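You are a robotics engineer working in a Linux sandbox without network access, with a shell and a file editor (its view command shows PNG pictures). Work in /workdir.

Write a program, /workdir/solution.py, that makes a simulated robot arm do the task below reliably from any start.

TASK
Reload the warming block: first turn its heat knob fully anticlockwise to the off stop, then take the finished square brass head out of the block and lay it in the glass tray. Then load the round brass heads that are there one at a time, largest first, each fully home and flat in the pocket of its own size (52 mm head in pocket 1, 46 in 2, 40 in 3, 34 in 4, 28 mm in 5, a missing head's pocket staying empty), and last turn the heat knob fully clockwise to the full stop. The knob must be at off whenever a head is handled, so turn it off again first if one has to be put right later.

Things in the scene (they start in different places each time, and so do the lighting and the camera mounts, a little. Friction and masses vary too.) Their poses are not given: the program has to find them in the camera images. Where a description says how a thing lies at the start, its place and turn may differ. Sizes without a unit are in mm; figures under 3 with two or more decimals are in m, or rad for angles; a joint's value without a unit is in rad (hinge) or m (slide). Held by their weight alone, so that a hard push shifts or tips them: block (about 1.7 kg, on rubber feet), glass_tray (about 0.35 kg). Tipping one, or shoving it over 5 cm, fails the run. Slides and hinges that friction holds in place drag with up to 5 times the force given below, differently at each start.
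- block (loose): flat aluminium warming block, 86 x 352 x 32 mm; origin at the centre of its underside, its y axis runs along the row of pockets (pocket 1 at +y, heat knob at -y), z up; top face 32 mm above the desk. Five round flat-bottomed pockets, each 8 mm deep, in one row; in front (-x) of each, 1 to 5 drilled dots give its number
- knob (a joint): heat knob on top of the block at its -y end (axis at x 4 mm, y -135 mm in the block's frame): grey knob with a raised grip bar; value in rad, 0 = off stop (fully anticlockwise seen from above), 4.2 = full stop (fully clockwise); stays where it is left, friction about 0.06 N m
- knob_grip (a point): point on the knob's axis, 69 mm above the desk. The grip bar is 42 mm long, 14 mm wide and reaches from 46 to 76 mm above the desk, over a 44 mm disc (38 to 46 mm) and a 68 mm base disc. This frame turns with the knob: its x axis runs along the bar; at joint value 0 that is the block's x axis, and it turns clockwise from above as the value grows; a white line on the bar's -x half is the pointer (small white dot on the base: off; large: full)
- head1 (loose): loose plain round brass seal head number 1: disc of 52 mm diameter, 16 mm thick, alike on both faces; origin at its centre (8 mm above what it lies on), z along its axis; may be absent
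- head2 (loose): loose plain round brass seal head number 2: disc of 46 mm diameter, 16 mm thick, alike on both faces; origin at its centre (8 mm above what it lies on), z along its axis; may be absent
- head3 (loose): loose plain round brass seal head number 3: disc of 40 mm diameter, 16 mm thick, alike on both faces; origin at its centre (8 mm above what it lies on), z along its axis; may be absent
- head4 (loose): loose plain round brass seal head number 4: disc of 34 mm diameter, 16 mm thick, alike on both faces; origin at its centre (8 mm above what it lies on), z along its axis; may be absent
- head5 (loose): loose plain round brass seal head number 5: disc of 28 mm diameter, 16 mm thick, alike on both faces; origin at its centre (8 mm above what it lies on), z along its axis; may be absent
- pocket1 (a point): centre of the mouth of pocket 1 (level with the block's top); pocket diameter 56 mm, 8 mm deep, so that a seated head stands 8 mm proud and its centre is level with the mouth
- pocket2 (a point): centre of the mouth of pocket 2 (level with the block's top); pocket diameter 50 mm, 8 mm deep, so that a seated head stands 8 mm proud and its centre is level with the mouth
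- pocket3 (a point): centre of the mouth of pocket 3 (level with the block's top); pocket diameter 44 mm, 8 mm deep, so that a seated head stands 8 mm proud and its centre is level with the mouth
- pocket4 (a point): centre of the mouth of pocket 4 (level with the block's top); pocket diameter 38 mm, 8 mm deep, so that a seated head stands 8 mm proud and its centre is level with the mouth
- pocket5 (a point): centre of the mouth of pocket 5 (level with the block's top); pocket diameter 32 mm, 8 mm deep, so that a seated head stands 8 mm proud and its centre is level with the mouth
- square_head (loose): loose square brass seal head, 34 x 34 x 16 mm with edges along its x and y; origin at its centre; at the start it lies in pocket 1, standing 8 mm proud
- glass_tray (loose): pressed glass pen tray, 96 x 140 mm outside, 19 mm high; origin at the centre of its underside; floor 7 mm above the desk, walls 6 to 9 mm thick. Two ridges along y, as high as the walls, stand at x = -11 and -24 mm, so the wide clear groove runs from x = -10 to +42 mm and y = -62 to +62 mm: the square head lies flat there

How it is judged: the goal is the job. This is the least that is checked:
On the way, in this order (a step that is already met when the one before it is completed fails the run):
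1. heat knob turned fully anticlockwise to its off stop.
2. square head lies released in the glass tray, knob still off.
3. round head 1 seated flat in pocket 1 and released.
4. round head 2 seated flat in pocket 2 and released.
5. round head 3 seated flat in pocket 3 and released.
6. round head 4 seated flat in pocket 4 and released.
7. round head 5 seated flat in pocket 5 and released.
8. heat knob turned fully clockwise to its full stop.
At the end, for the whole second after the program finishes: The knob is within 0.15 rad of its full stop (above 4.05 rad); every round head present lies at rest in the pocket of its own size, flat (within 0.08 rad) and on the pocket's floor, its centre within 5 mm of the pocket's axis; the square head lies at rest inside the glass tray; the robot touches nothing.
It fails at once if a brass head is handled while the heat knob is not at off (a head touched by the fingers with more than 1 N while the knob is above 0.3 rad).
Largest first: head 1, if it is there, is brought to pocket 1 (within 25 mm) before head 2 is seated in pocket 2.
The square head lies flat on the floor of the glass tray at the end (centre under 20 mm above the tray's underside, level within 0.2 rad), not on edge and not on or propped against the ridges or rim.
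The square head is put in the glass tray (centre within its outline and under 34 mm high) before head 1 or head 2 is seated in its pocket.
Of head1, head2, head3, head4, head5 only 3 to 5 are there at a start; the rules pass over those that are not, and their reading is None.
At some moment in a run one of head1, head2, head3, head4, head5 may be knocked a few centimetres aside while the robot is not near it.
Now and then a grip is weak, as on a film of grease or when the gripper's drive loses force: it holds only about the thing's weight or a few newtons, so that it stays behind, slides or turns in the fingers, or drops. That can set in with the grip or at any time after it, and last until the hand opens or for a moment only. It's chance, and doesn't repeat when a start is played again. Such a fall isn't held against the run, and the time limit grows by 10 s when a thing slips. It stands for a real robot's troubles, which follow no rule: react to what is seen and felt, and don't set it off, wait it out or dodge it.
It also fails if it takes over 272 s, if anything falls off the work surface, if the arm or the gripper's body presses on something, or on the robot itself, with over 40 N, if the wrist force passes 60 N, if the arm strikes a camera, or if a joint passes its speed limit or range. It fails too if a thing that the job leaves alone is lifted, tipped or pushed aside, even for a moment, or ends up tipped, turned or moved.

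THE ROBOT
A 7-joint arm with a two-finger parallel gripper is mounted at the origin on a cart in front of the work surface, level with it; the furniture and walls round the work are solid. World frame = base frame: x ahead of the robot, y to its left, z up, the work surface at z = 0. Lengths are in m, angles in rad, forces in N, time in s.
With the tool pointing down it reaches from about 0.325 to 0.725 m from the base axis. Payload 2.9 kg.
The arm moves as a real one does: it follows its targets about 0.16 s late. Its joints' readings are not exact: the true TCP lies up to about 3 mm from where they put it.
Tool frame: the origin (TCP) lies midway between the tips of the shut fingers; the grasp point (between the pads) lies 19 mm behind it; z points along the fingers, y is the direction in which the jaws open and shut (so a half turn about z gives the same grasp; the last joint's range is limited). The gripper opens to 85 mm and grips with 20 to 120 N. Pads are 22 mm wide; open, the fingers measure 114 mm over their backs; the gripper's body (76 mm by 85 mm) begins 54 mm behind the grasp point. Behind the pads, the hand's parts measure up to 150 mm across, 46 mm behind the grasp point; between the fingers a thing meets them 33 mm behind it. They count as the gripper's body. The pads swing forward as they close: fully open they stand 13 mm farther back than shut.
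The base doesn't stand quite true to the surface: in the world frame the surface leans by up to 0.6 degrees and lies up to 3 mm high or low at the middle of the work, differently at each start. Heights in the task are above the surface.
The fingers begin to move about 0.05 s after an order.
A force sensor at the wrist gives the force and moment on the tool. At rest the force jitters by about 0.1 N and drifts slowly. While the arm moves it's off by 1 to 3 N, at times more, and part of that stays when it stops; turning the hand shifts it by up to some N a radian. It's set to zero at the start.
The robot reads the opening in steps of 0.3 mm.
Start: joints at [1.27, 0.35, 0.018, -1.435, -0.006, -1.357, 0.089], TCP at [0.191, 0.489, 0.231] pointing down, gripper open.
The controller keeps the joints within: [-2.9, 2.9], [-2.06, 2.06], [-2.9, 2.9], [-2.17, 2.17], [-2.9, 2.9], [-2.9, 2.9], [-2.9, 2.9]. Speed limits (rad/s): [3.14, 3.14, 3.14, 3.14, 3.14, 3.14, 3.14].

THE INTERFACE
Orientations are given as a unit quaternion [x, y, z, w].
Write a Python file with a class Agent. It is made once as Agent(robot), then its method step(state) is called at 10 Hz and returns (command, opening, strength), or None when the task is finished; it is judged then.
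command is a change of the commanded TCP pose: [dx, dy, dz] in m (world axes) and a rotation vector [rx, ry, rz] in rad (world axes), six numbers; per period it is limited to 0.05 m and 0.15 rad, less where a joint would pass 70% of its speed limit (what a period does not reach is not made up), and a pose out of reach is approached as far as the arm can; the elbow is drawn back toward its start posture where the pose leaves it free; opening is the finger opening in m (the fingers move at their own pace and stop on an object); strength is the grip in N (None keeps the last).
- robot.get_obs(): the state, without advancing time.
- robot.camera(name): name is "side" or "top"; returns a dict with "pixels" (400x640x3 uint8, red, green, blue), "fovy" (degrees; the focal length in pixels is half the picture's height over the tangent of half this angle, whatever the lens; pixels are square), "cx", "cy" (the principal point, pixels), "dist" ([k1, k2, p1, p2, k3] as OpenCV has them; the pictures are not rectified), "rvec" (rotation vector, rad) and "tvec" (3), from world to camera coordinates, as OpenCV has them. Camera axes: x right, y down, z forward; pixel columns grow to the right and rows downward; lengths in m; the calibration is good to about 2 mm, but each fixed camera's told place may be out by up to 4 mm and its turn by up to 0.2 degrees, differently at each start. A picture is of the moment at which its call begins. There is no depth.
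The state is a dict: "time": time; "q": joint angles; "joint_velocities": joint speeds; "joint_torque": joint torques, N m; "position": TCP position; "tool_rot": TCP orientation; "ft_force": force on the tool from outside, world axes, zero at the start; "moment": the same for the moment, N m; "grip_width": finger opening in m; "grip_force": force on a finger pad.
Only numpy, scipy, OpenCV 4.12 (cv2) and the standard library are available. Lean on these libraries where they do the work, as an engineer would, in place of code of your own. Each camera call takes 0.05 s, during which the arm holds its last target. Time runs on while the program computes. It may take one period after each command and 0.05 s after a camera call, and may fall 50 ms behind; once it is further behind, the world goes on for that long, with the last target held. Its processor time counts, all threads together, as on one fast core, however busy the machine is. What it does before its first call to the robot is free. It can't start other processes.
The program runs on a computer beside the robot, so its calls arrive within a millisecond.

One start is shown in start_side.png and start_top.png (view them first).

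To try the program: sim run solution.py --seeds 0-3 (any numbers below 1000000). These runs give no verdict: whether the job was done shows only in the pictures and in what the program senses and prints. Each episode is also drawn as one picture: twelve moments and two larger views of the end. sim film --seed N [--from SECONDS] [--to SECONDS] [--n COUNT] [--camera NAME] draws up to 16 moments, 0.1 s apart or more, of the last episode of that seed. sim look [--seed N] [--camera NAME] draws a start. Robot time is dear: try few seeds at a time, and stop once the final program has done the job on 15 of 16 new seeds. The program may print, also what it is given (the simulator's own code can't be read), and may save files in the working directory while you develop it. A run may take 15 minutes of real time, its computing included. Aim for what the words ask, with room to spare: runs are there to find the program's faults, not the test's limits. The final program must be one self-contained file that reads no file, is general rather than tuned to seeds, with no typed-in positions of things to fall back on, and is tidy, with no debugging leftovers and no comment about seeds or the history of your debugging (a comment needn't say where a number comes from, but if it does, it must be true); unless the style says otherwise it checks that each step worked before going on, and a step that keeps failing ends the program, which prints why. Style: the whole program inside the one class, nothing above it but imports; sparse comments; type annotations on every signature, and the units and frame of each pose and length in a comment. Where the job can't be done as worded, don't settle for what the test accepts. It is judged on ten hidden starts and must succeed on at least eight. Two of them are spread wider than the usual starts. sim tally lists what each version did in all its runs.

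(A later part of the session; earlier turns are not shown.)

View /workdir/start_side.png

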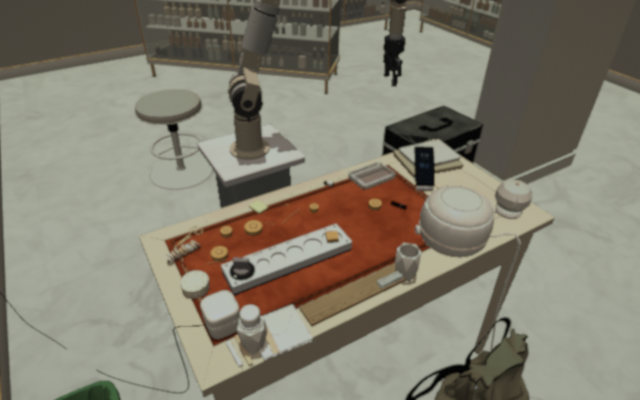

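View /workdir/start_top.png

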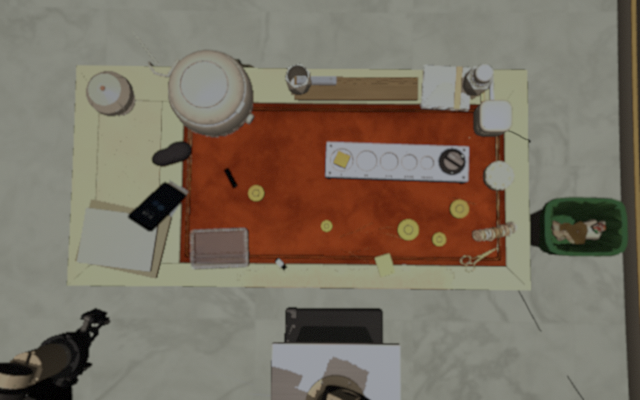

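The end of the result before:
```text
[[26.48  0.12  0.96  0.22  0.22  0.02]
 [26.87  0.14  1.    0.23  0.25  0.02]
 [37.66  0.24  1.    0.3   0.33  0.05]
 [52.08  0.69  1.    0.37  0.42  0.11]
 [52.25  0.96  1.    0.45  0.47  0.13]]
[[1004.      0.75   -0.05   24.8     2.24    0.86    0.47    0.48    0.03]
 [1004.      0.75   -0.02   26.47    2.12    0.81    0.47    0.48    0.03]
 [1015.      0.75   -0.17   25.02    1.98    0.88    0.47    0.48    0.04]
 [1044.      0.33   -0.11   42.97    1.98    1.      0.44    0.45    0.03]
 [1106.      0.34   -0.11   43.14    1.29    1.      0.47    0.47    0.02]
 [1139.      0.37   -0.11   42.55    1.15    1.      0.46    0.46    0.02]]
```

```bash
cd /workdir; python3 - <<'E'
exec(open('ed.py').read())
rep('''        return {"xy": centre, "top": z, "size": 2 * fit[0], "square": np.hypot(*fit[3:]) / fit[0],
                "yaw": np.arctan2(fit[4], fit[3]) / 4 + np.pi / 4, "rough": rough}''','''        face = profile[:, radii < max(0.8 * fit[0], 0.009)]
        return {"xy": centre, "top": z, "size": 2 * fit[0], "corners": np.hypot(*fit[3:]), "rough": rough,
                "yaw": np.arctan2(fit[4], fit[3]) / 4 + np.pi / 4, "brass": np.mean(self.is_brass(face))}''')
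rep('"""Outline of the brass face round centre at level z: its middle, diameter, squareness and turn."""',
'''"""Outline (m, picture frame) of the brass face round centre at level z.

        size is its mean diameter, corners the height of its fourfold wave, rough its misfit to both.
        """''')
rep('''            size, square = (0.0368, 0.115) if number == self.SQUARE else (self.SIZE[number] - 0.0006, 0.0)
            return abs(outline["size"] - size) + 0.05 * abs(outline["square"] - square) + outline["rough"]
''','''            size, corners = (0.0368, 0.0021) if number == self.SQUARE else (self.SIZE[number] - 0.0006, 0.0)
            return abs(outline["size"] - size) + 2.5 * abs(outline["corners"] - corners) + outline["rough"]
''')
rep("misfit(number, outline) < 0.0035","misfit(number, outline) < 0.004")
rep("while depth.max() * step > 0.007 and len(found) < 12:","while depth.max() * step > 0.008:")
rep('''            if all(np.linalg.norm(thing["xy"] - other["xy"]) > 0.012 for other in found):
''','''            largest = 0.041 if thing["corners"] > 0.0016 else 0.056
            if (thing["brass"] > 0.88 and thing["rough"] < 0.003 and 0.023 < thing["size"] < largest
                    and all(np.linalg.norm(thing["xy"] - other["xy"]) > 0.012 for other in found)):
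''')
rep("(0.25, 0.48), step))","(0.236, 0.48), step))")
save()
s=open('lk.py').read()
s=s.replace("round(o['square'],2)","round(o['corners']*1e3,1)").replace("round(h['square'],2)","round(h['corners']*1e3,1)").replace(".08<h['square']<.14",".0016<h['corners']<.0026")
s=s.replace("    faces=[]","    up=[(x,v.find_upright(x)) for x in v.SIZE.values()]; up=[u for u in up if u[1] is not None]\n    if up: print(f,'upright',up)\n    faces=[]")
open('lk.py','w').write(s)
E
python3 lk.py
```

View /workdir/L0.png

View /workdir/L1.png

View /workdir/L2.png

```text
looks/   5 upright [(0.034, array([0.659, 0.369, 0.   ])), (0.046, array([0.657, 0.367, 0.   ])), (0.034, array([0.659, 0.369, 0.   ]))]
looks/  16 upright [(0.034, array([0.657, 0.367, 0.   ])), (0.034, array([0.657, 0.367, 0.   ]))]
looks/  20 0 [0.68 0.12] 38.5 2.5 1.0
looks/1000 upright [(0.046, array([0.634, 0.353, 0.   ])), (0.028, array([ 0.4214054 , -0.41843243,  0.16514874]))]
looks/1004 upright [(0.034, array([0.649, 0.359, 0.   ])), (0.034, array([0.649, 0.359, 0.   ]))]
looks/1008 upright [(0.028, array([0.662, 0.387, 0.   ]))]
looks/1014 upright [(0.034, array([0.666, 0.387, 0.   ])), (0.034, array([0.666, 0.387, 0.   ]))]
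looks/1016 4 [ 0.32 -0.27] 32.0 0.0 0.3
looks/1039 upright [(0.04, array([0.658, 0.385, 0.   ]))]
looks/1041 2 [ 0.32 -0.29] 44.1 0.1 0.4
looks/1041 upright [(0.034, array([0.635, 0.355, 0.   ])), (0.034, array([0.635, 0.355, 0.   ]))]
looks/1044 upright [(0.034, array([0.657, 0.371, 0.   ])), (0.046, array([0.656, 0.369, 0.   ])), (0.034, array([0.657, 0.371, 0.   ]))]
looks/1045 upright [(0.04, array([0.68 , 0.351, 0.   ]))]
looks/1052 upright [(0.04, array([0.63412836, 0.35007526, 0.06656824]))]
looks/1070 upright [(0.034, array([ 0.345     , -0.268     , -1.57079633])), (0.04, array([ 0.345     , -0.265     , -1.57079633])), (0.034, array([ 0.345     , -0.268     , -1.57079633]))]
looks/1072 upright [(0.034, array([ 0.345     , -0.343     , -1.57079633])), (0.034, array([ 0.345     , -0.343     , -1.57079633]))]
looks/1083 upright [(0.034, array([0.654, 0.367, 0.   ])), (0.034, array([0.654, 0.367, 0.   ])), (0.028, array([ 0.65602762,  0.36633105, -0.08314123]))]
looks/1087 2 [ 0.33 -0.29] 44.2 0.3 0.3
looks/1091 upright [(0.04, array([0.653, 0.357, 0.   ]))]
looks/1093 upright [(0.028, array([ 0.66308105,  0.37148651, -0.16514868]))]
looks/1102 upright [(0.028, array([ 0.34189889, -0.33143819, -1.01219702]))]
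looks/1104 0 [0.64 0.05] 37.3 2.1 0.9
looks/1104 upright [(0.04, array([0.662, 0.385, 0.   ]))]
looks/1108 upright [(0.04, array([0.664, 0.373, 0.   ]))]
looks/1130 0 [0.62 0.04] 37.2 2.3 0.8
looks/1136 upright [(0.034, array([0.647, 0.381, 0.   ])), (0.04, array([0.646, 0.381, 0.   ])), (0.034, array([0.647, 0.381, 0.   ]))]
[ 0.503 -0.168 -0.163  0.324  0.204 -0.185  1.012  0.087  0.36   4.     0.397  0.055]
[0.685 0.051 0.153 0.48  0.365 0.165 3.002 0.543 0.955 6.    0.512 1.383]
```

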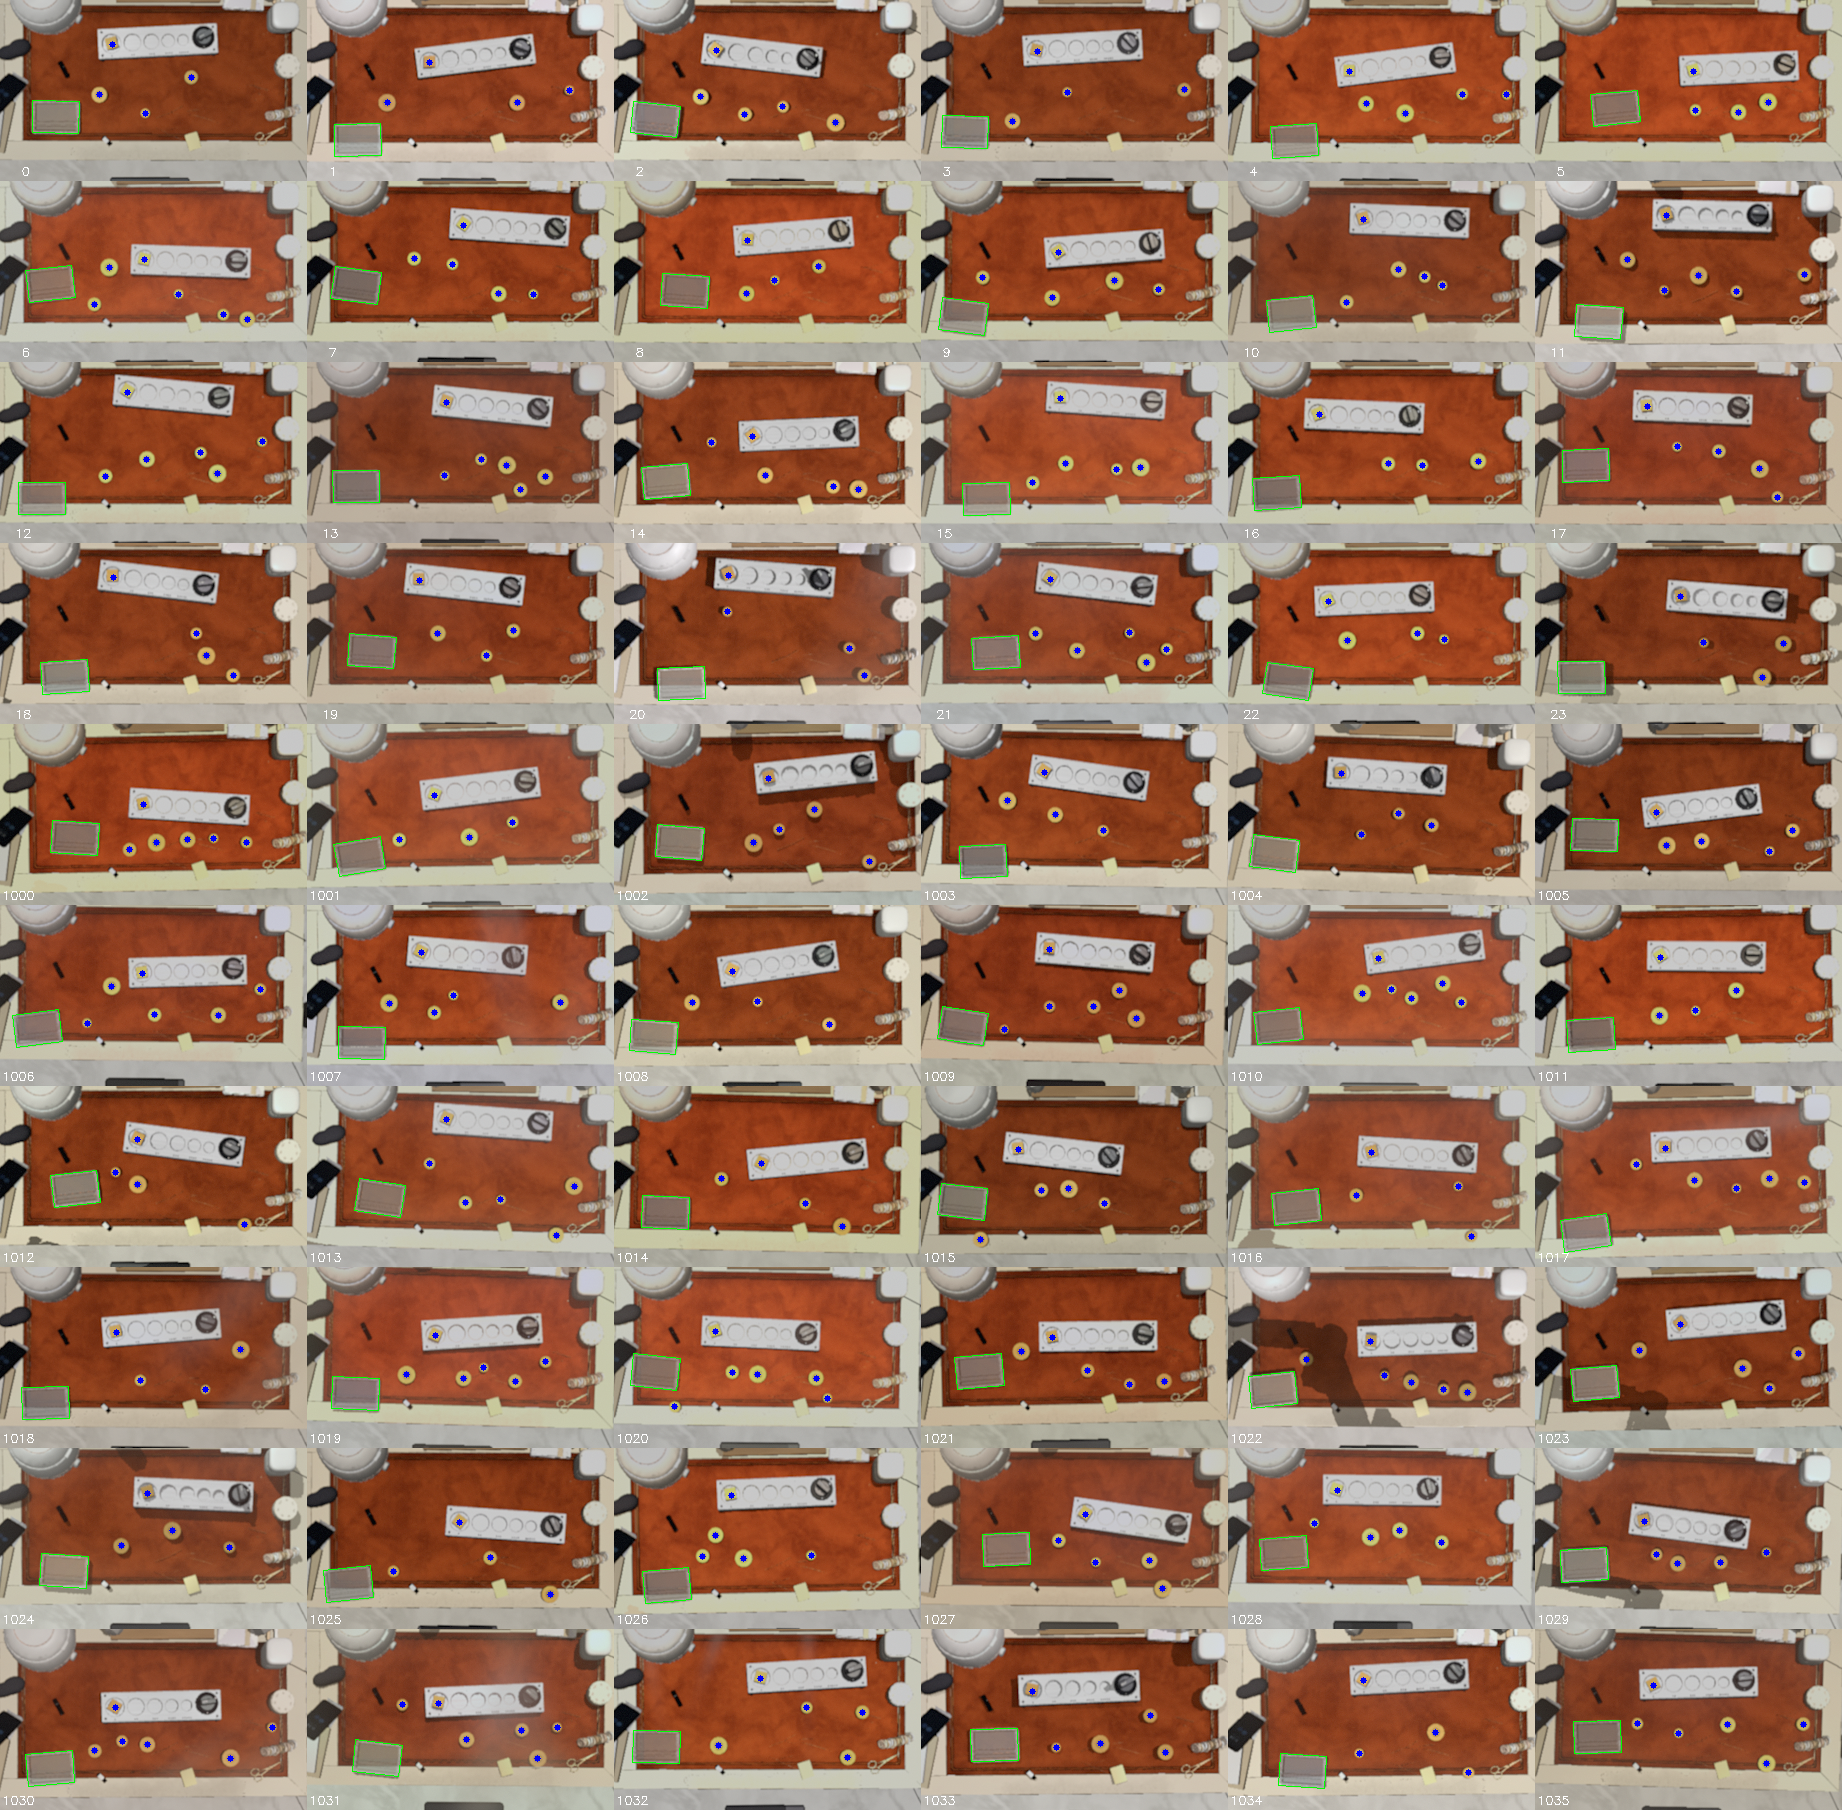

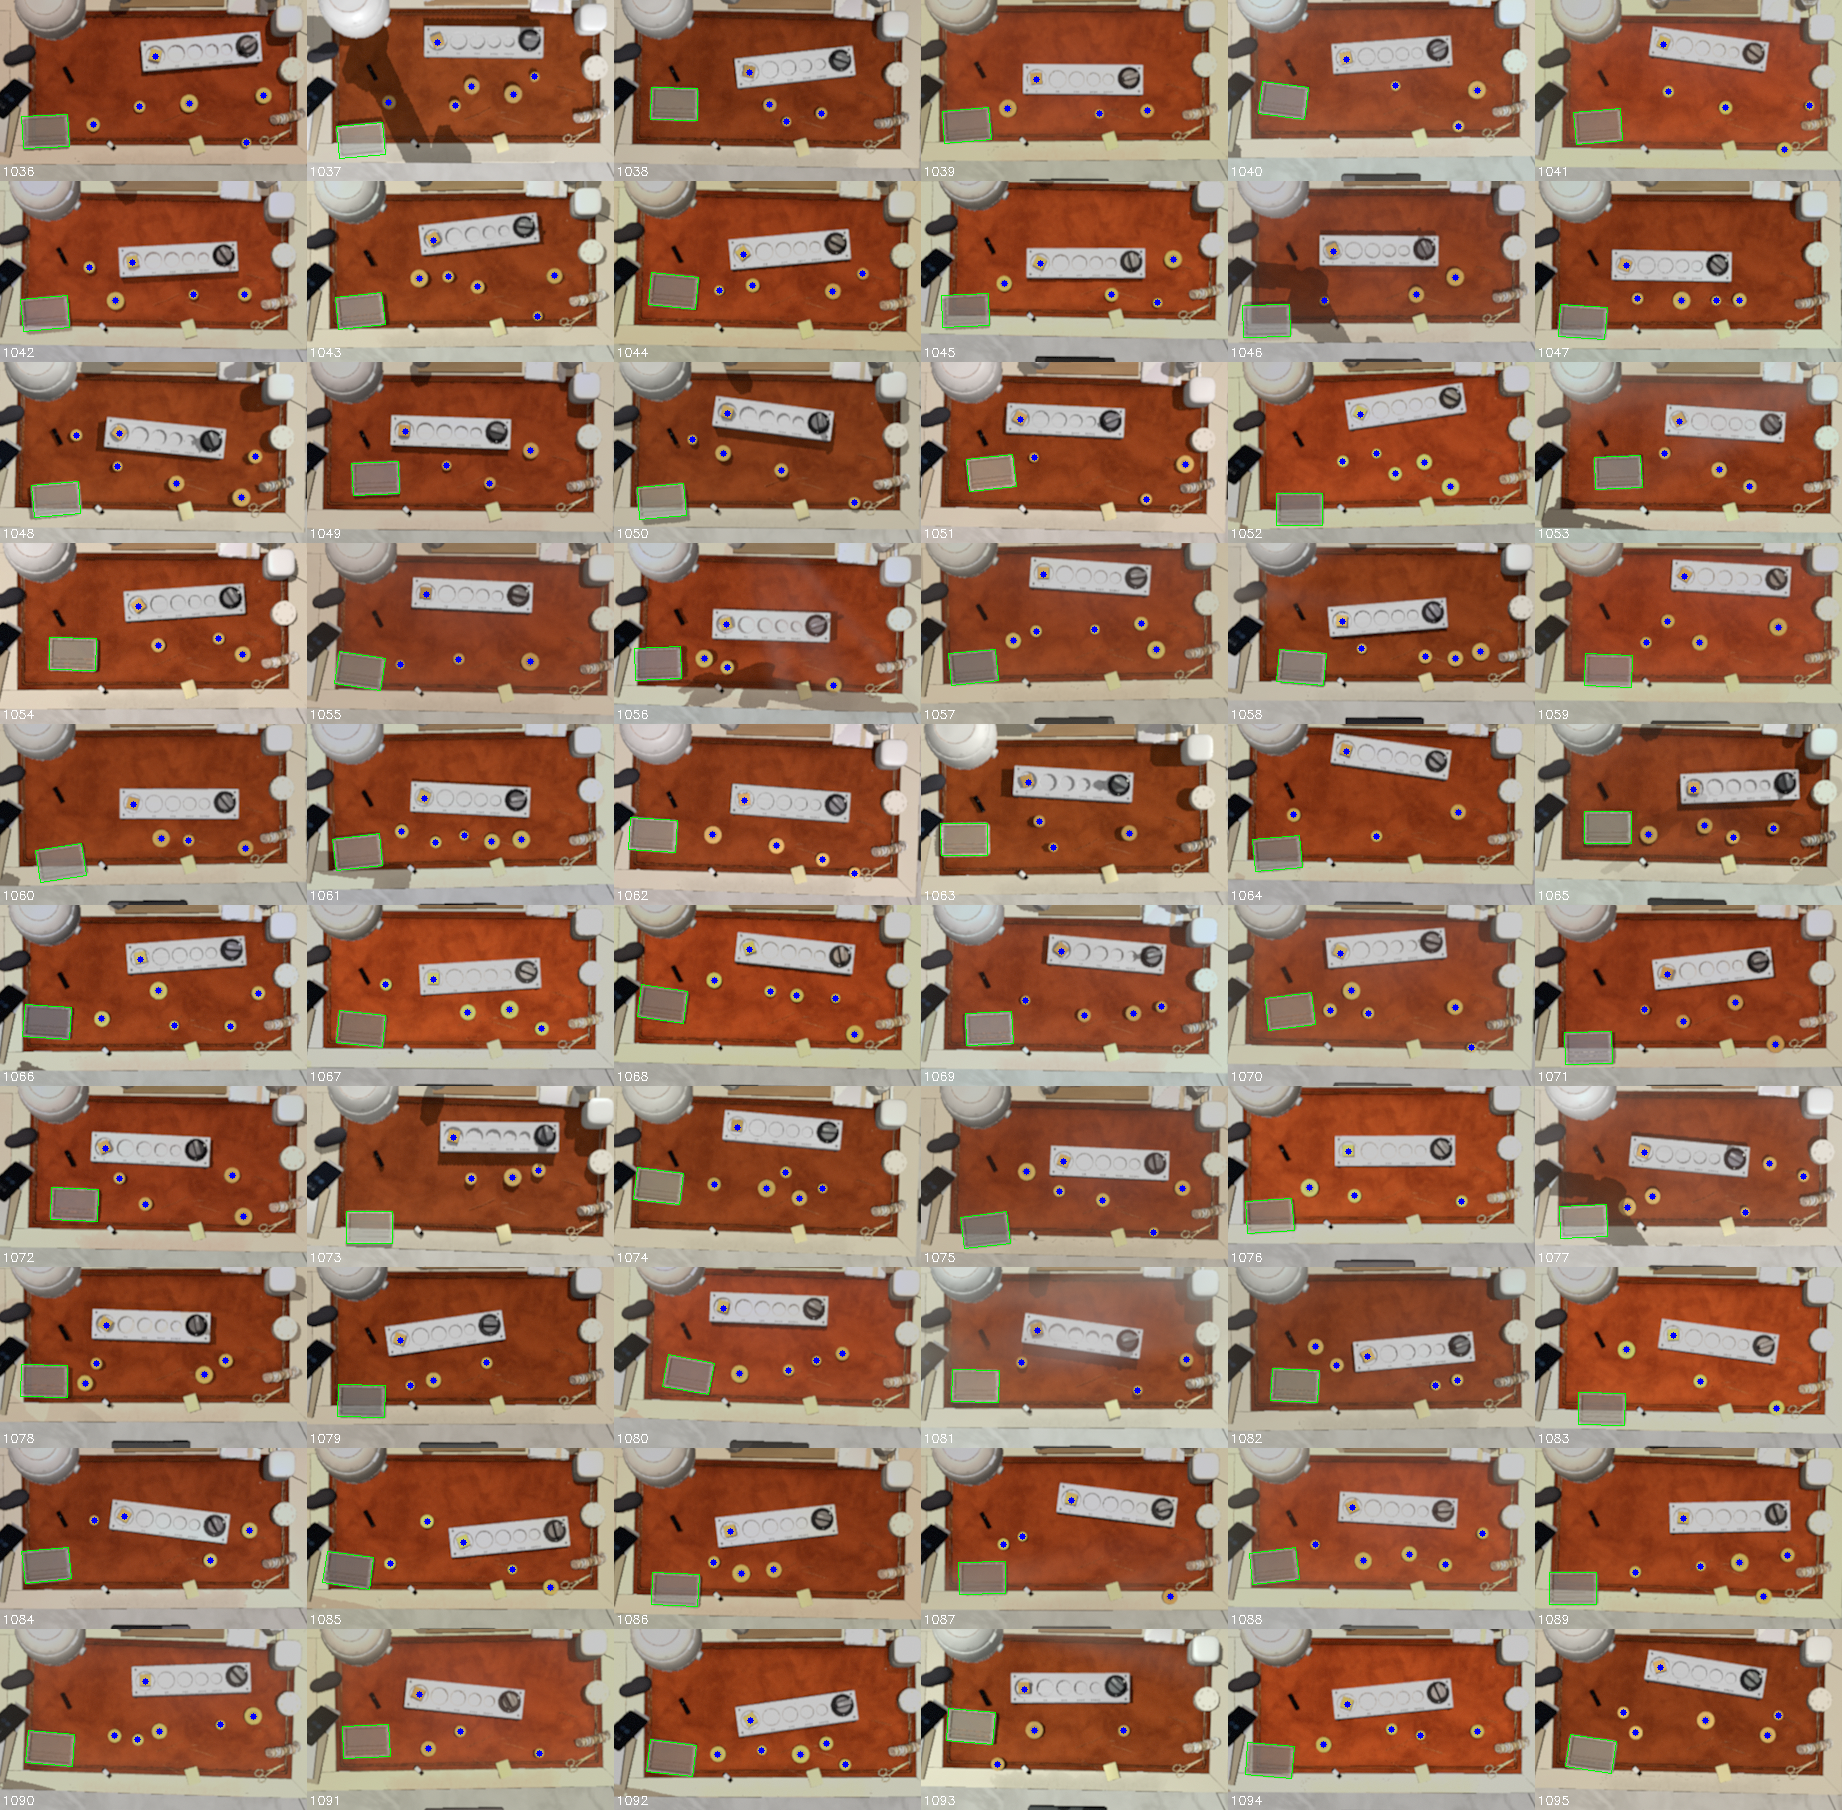

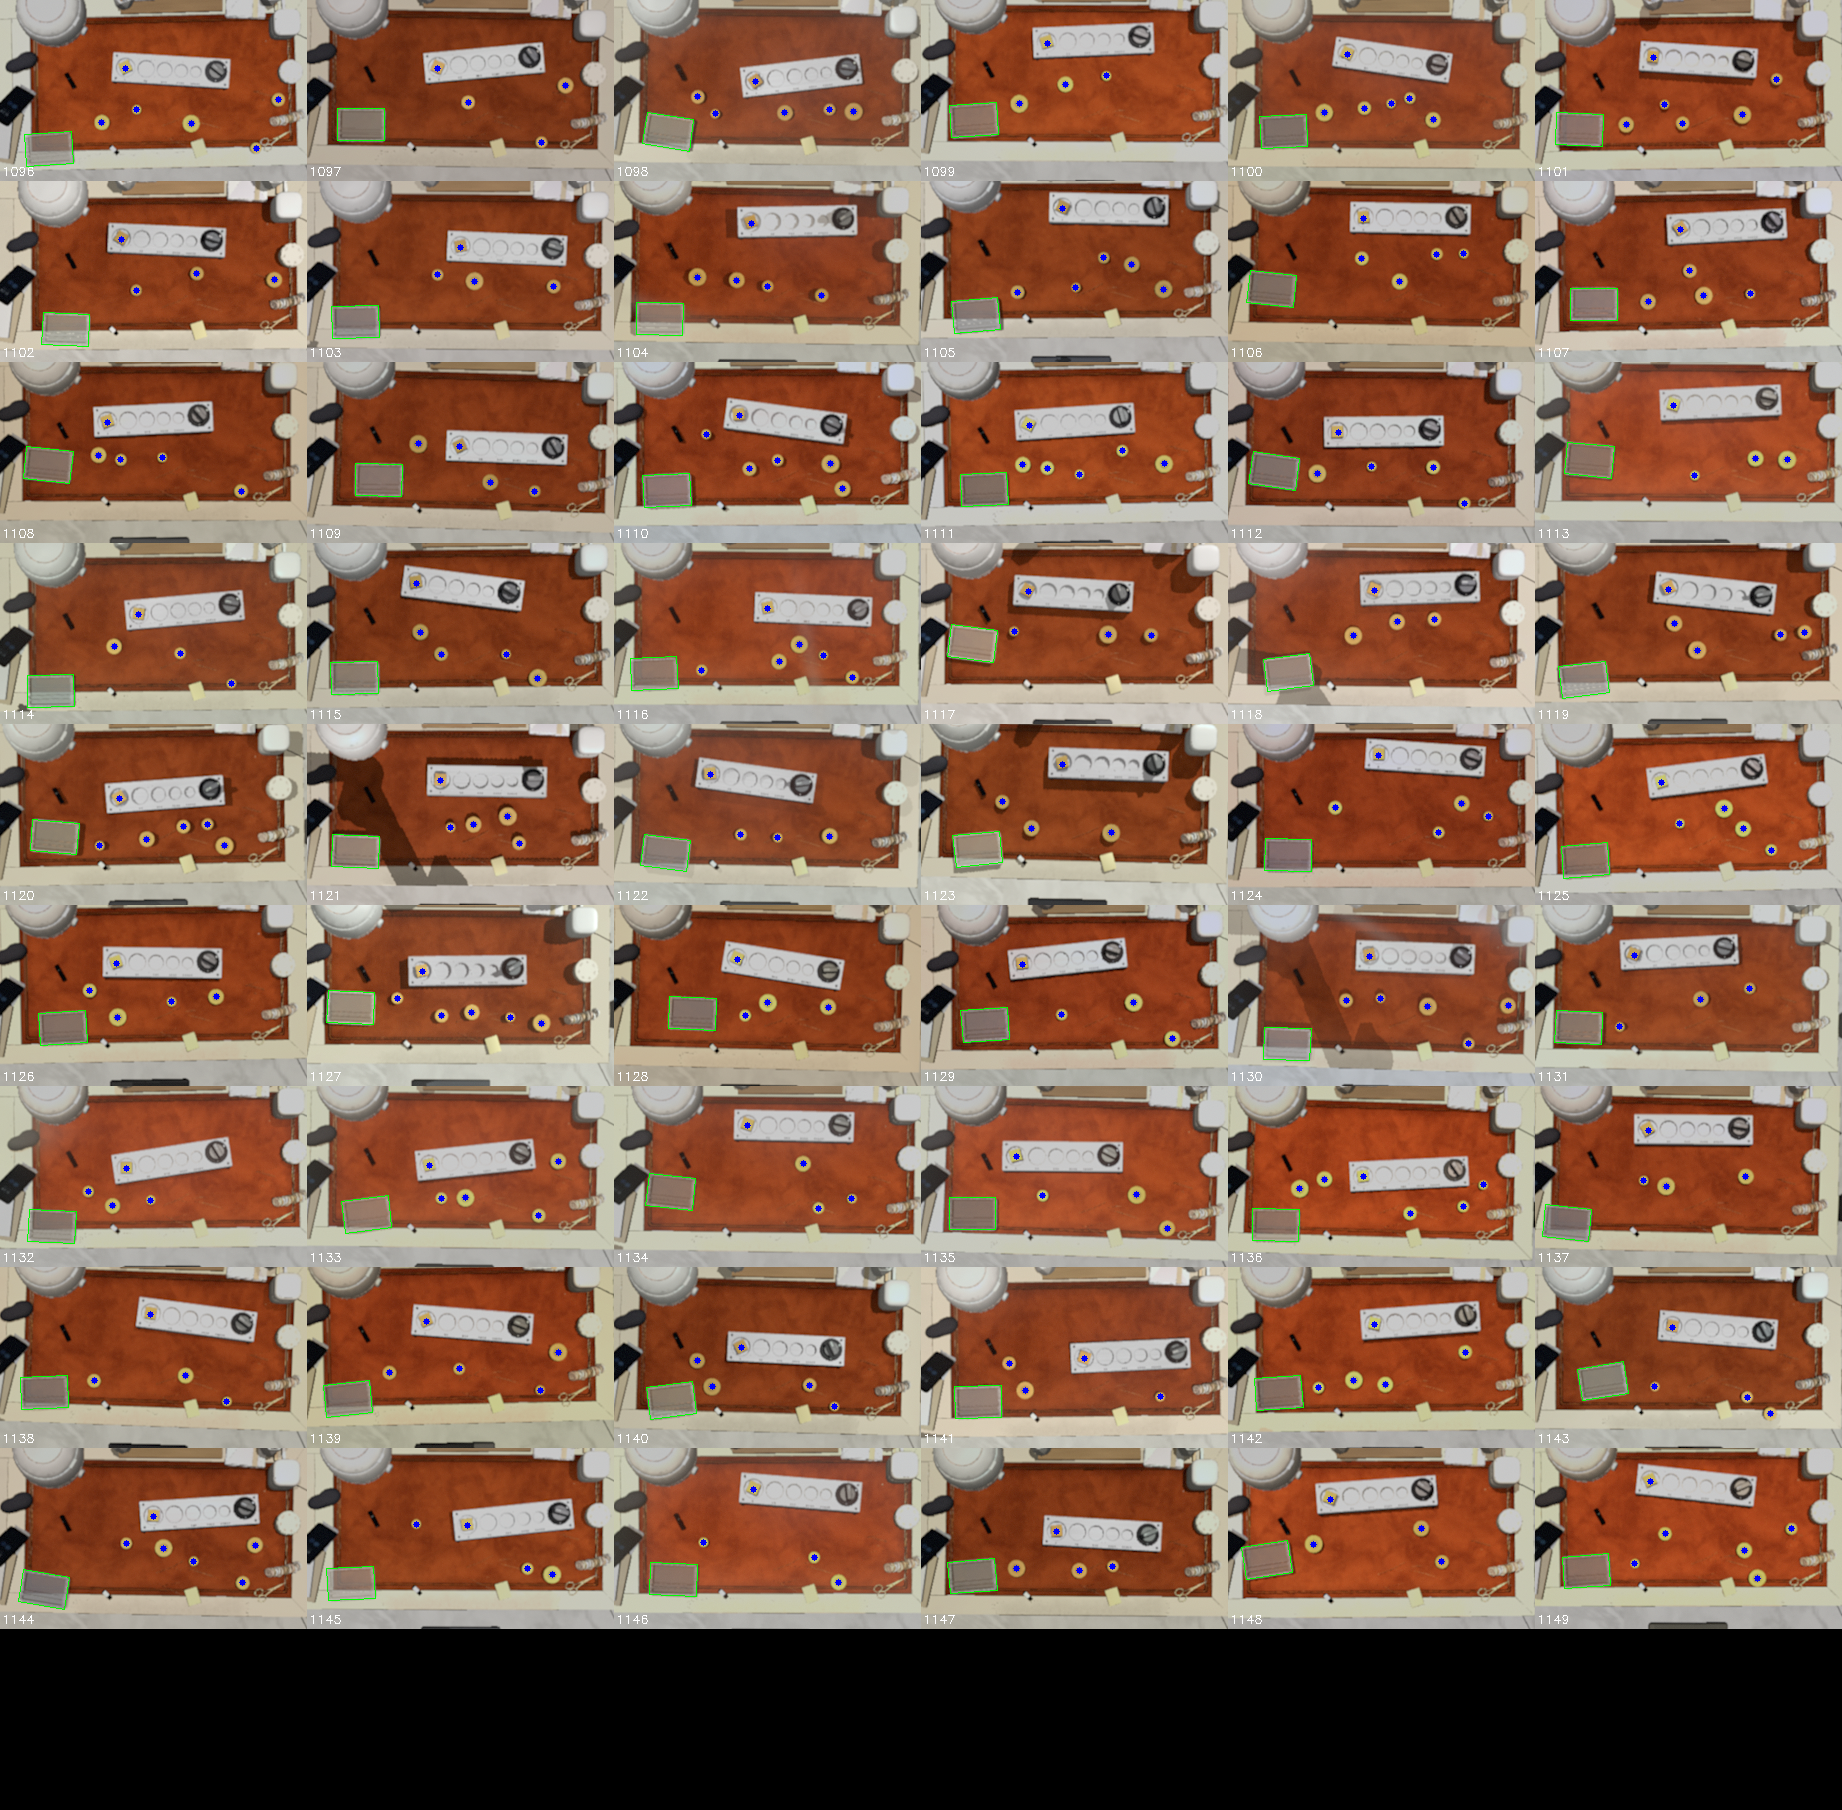

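```bash
cd /workdir; python3 - <<'E'
exec(open('ed.py').read())
rep('''        self.image = (self.cam["pixels"].astype(np.float32) / 255) ** 2.2  # linear light
''','''        light = (self.cam["pixels"].astype(np.float32) / 255) ** 2.2
        darkest = cv2.erode(light[..., 2], np.ones((75, 75), np.uint8))  # the mat has next to no blue but for glare
        self.image = light - 0.85 * cv2.blur(np.minimum(darkest, 0.06), (25, 25))[..., None]
''')
between("    def brass_mask(","    def find_brass(",'''    def find_upright(self, size: float) -> np.ndarray | None:
        """Planar pose (picture frame, x along the rim) of a head of this size that stands on its edge."""
        step = 0.002
        view = self.rectify(self.WORK, 0.8 * size, self.WORK_HALF, step)
        mask = self.is_brass(view) & (view[..., 1] > 0.48 * view[..., 0]) & (view[..., 1] - view[..., 2] > 0.1)
        for contour in cv2.findContours(mask.astype(np.uint8), cv2.RETR_EXTERNAL, cv2.CHAIN_APPROX_SIMPLE)[0]:
            (j, i), (length, width), degrees = cv2.minAreaRect(contour)
            if length < width:
                length, width, degrees = width, length, degrees + 90
            xy = self.place(self.WORK, (np.array([i, j]) - np.array(mask.shape) // 2) * step)
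            solid = cv2.contourArea(contour) > 0.6 * length * width
            length, width = length * step, width * step
            if solid and -0.01 < length - size < 0.005 and 0.011 < width < min(0.03, 0.85 * length) and np.hypot(*xy) < 0.72:
                return np.append(xy, np.radians(90 - degrees))
        return None

''')
rep('''        depth = cv2.distanceTransform(self.brass_mask(z, step), cv2.DIST_L2, 5)
''','''        mask = self.is_brass(self.rectify(self.WORK, z, self.WORK_HALF, step)).astype(np.uint8)
        depth = cv2.distanceTransform(cv2.morphologyEx(mask, cv2.MORPH_CLOSE, np.ones((3, 3))), cv2.DIST_L2, 5)
''')
rep('''middle of the area searched
''','''middle of the area searched
    WORK_HALF = (0.236, 0.48)  # m, picture frame: its half sizes
''')
save()
E
python3 lk.py; python3 lk3.py; python3 - <<'E'
from lk2 import *
import pickle
for k in ('6512','0448'):
    P=pickle.load(open(glob.glob(f'logs/*{k}.pics')[0],'rb')); r.c=P[0][1]; v=Agent(r); v.survey()
    r.c=P[-1 if k=='6512' else 2][1]; v.shoot(); v.match_heads(); print([(n,v.find_upright(v.SIZE[n])) for n,h in v.heads.items() if h is None])
for f in sorted(glob.glob('logs/*.pics'))[2:]:
    P=pickle.load(open(f,'rb')); r.c=P[0][1]; v=Agent(r); v.survey(); o=[]
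    for t,c in P[1:]:
        r.c=c; v.shoot(); v.block=v.fit_block(v.block); v.match_heads(); o.append(sum(h is None for h in v.heads.values()))
    print(f[-9:],o,[(n,round(float(np.linalg.norm(h['xy']-v.pocket(n)))*1e3,1)) for n,h in v.heads.items() if n],v.seen_home(0))
T=[]
for s,c in cams():
  if s in (1081,1031,1007,1130,1056,1037,1087,1077,1132):
    r.c=c; v=Agent(r); v.survey()
    im=np.clip(v.rectify(v.WORK,.016,(.26,.46),.002)**.45*200,0,255).astype(np.uint8).copy()
    m=v.clutter(v.WORK[:2],.46,.002)[100:361]; im[m,2]=255
    for n,h in v.heads.items():
        y=v.clear_yaw(n,h['xy'],v.block[2]+np.pi/2,h['yaw'])
        for sg in (1,-1):
            q=v.SIZE[n]/2
            P=v.place(np.append(h['xy'],y),np.array([[-.011,sg*(q+.009)],[.011,sg*(q+.009)],[.011,sg*(q+.023)],[-.011,sg*(q+.023)]]))
            cv2.polylines(im,[np.round((P-v.WORK[:2])/.002+[130,230])[:,::-1].astype(np.int32)],True,(0,255,0))
    T.append(im[::-1,::-1])
cv2.imwrite('m2.png',np.vstack([np.hstack(T[i:i+3]) for i in range(0,9,3)])[...,::-1])
E
```

View /workdir/m2.png

```text
looks/   5 upright [(0.028, array([ 0.427, -0.393,  0.   ]))]
looks/  20 0 [0.68 0.12] 38.5 2.5 1.0
looks/1000 upright [(0.028, array([ 0.421, -0.417,  0.   ]))]
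looks/1016 4 [ 0.32 -0.27] 32.0 0.0 0.3
looks/1041 2 [ 0.32 -0.29] 44.1 0.1 0.3
looks/1041 upright [(0.028, array([ 0.40117645, -0.39929411,  0.21866896]))]
looks/1044 upright [(0.028, array([ 0.405, -0.398,  0.   ]))]
looks/1046 upright [(0.034, array([ 0.411     ,  0.169     , -1.57079633])), (0.034, array([ 0.411     ,  0.169     , -1.57079633]))]
looks/1068 upright [(0.028, array([ 0.419, -0.384,  0.   ]))]
looks/1070 upright [(0.034, array([ 0.344     , -0.269     , -1.57079633])), (0.034, array([ 0.344     , -0.269     , -1.57079633])), (0.028, array([ 0.344     , -0.27      , -1.57079633]))]
looks/1087 2 [ 0.33 -0.29] 44.2 0.3 0.3
looks/1104 0 [0.64 0.05] 37.3 2.1 0.9
looks/1136 upright [(0.028, array([ 0.391, -0.375,  0.   ]))]
looks/1139 upright [(0.028, array([ 0.452, -0.384,  0.   ]))]
[ 0.503 -0.168 -0.163  0.324  0.204 -0.185  1.012  0.087  0.353  4.     0.397  0.055]
[0.685 0.051 0.153 0.48  0.365 0.165 3.002 0.545 0.956 6.    0.512 1.39 ]
[[26.49  0.12  0.99  0.21  0.22  0.02]
 [26.87  0.14  1.    0.23  0.24  0.02]
 [37.66  0.24  1.    0.3   0.33  0.05]
 [52.08  0.68  1.    0.36  0.41  0.11]
 [52.25  0.96  1.    0.4   0.45  0.13]]
[(1, array([ 0.461     , -0.216     , -1.57079633]))]
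[(0, array([ 0.38450008,  0.29850012, -0.78539816]))]
6498.pics [0, 0, 0, 0, 0, 0, 0] [(1, 1.2), (2, 1.3), (3, 0.4), (4, 0.6)] True
4021.pics [0, 0, 0, 0, 0, 0, 0, 0] [(1, 0.7), (2, 0.5), (3, 2.2), (4, 2.5), (5, 1.2)] True
2591.pics [0, 0, 0, 0, 0, 0, 0, 0] [(1, 1.3), (2, 0.2), (3, 1.3), (4, 2.3), (5, 1.9)] True
1008.pics [0, 0, 0, 0, 0, 0, 0, 0, 0, 0, 0, 0] [(1, 1.7), (2, 0.4), (4, 0.9)] True
8372.pics [0, 0, 0, 0, 0, 0, 0, 0, 0, 0, 0, 0, 0] [(2, 1.5), (3, 0.6), (5, 1.5)] True
8483.pics [0, 0, 0, 0, 0, 0, 0, 0, 0, 0, 0] [(3, 2.2), (4, 1.9), (5, 2.0)] True
0448.pics [0, 1, 0, 0, 0, 0, 0, 0, 0, 0, 0] [(2, 1.9), (3, 1.2), (4, 1.7)] True
6156.pics [0, 0, 0, 0, 0, 0, 0] [(1, 0.5), (3, 0.8), (4, 1.4), (5, 1.7)] True
3256.pics [0, 0, 0, 0, 0, 0, 0, 0] [(1, 0.3), (2, 0.9), (3, 0.1), (4, 0.5), (5, 0.3)] True
3692.pics [0, 0, 0, 0, 0, 0] [(1, 0.6), (2, 0.4), (3, 0.3)] True
0356.pics [0, 0, 0, 0, 0, 0, 0, 0] [(1, 0.4), (2, 0.9), (3, 1.2), (4, 1.1), (5, 271.4)] True
Traceback (most recent call last):
  File "/workdir/lk3.py", line 14, in <module>
    F=F[(F[:,3]>22)&(F[:,4]<3)&(F[:,5]>.8)]; print(F)
         ~^^^^^
IndexError: too many indices for array: array is 1-dimensional, but 2 were indexed
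```

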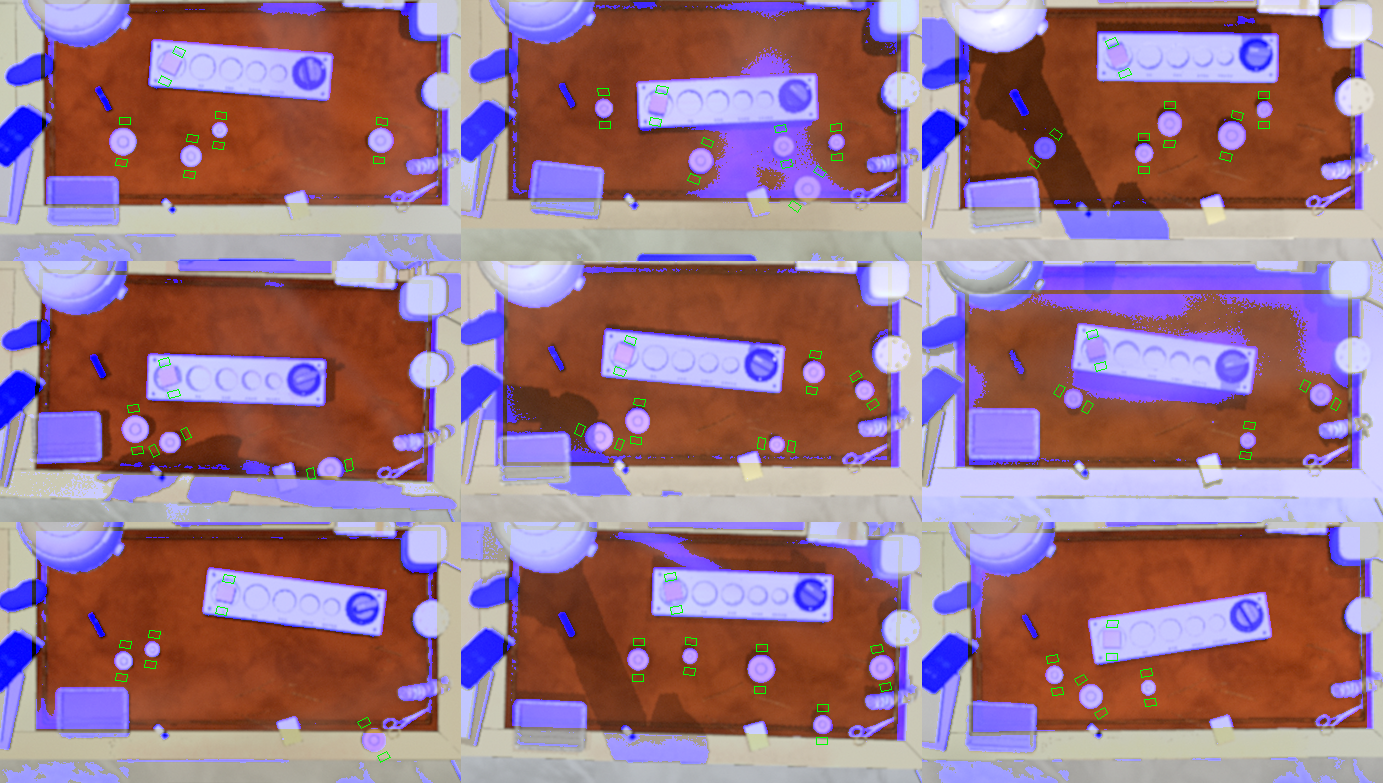

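```bash
cd /workdir; python3 - <<'E'
exec(open('ed.py').read())
rep("(view[..., 1] < 0.33 * view[..., 0]) & (view[..., 2] < 0.2 * view[..., 0])","(view[..., 1] < 0.42 * view[..., 0]) & (view[..., 2] < 0.3 * view[..., 0])")
rep('''        for contour in cv2.findContours(mask.astype(np.uint8), cv2.RETR_EXTERNAL, cv2.CHAIN_APPROX_SIMPLE)[0]:
''','''        contours = cv2.findContours(mask.astype(np.uint8), cv2.RETR_EXTERNAL, cv2.CHAIN_APPROX_SIMPLE)[0]
        taken = [head["xy"] for head in self.heads.values() if head is not None]
        for contour in sorted(contours, key=cv2.contourArea, reverse=True):
''')
rep('''            if solid and -0.01 < length - size < 0.005 and 0.011 < width < min(0.03, 0.85 * length) and np.hypot(*xy) < 0.72:
''','''            fits = solid and -0.01 < length - size < 0.005 and 0.011 < width < min(0.03, 0.85 * length)
            if fits and np.hypot(*xy) < 0.72 and all(np.linalg.norm(xy - other) > 0.02 for other in taken):
''')
save()
E
python3 - <<'E'
from lk2 import *
T=[]
for s,c in cams():
  if s in (1081,1031,1007,1130,1056,1037,1087,1041,1143,1013,1096,1015):
    r.c=c; v=Agent(r); v.survey()
    im=np.clip(v.rectify(v.WORK,.016,(.26,.46),.002)**.45*200,0,255).astype(np.uint8).copy()
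    m=v.clutter(v.WORK[:2],.46,.002)[100:361]; im[m,2]=255
    for n,h in v.heads.items():
        y=v.clear_yaw(n,h['xy'],v.block[2]+np.pi/2,h['yaw'])
        for sg in (1,-1):
            q=v.SIZE[n]/2
            P=v.place(np.append(h['xy'],y),np.array([[-.011,sg*(q+.009)],[.011,sg*(q+.009)],[.011,sg*(q+.023)],[-.011,sg*(q+.023)]]))
            cv2.polylines(im,[np.round((P-v.WORK[:2])/.002+[130,230])[:,::-1].astype(np.int32)],True,(0,255,0))
    T.append(im[::-1,::-1])
cv2.imwrite('m2.png',np.vstack([np.hstack(T[i:i+3]) for i in range(0,12,3)])[...,::-1])
cv2.imwrite('m.png',np.vstack([np.hstack([cv2.imread(f'pics/film_40_{s}.png')[675:,:600] for s in p]) for p in ((100,101),(102,103))]))
E
```

View /workdir/m.png

View /workdir/m2.png

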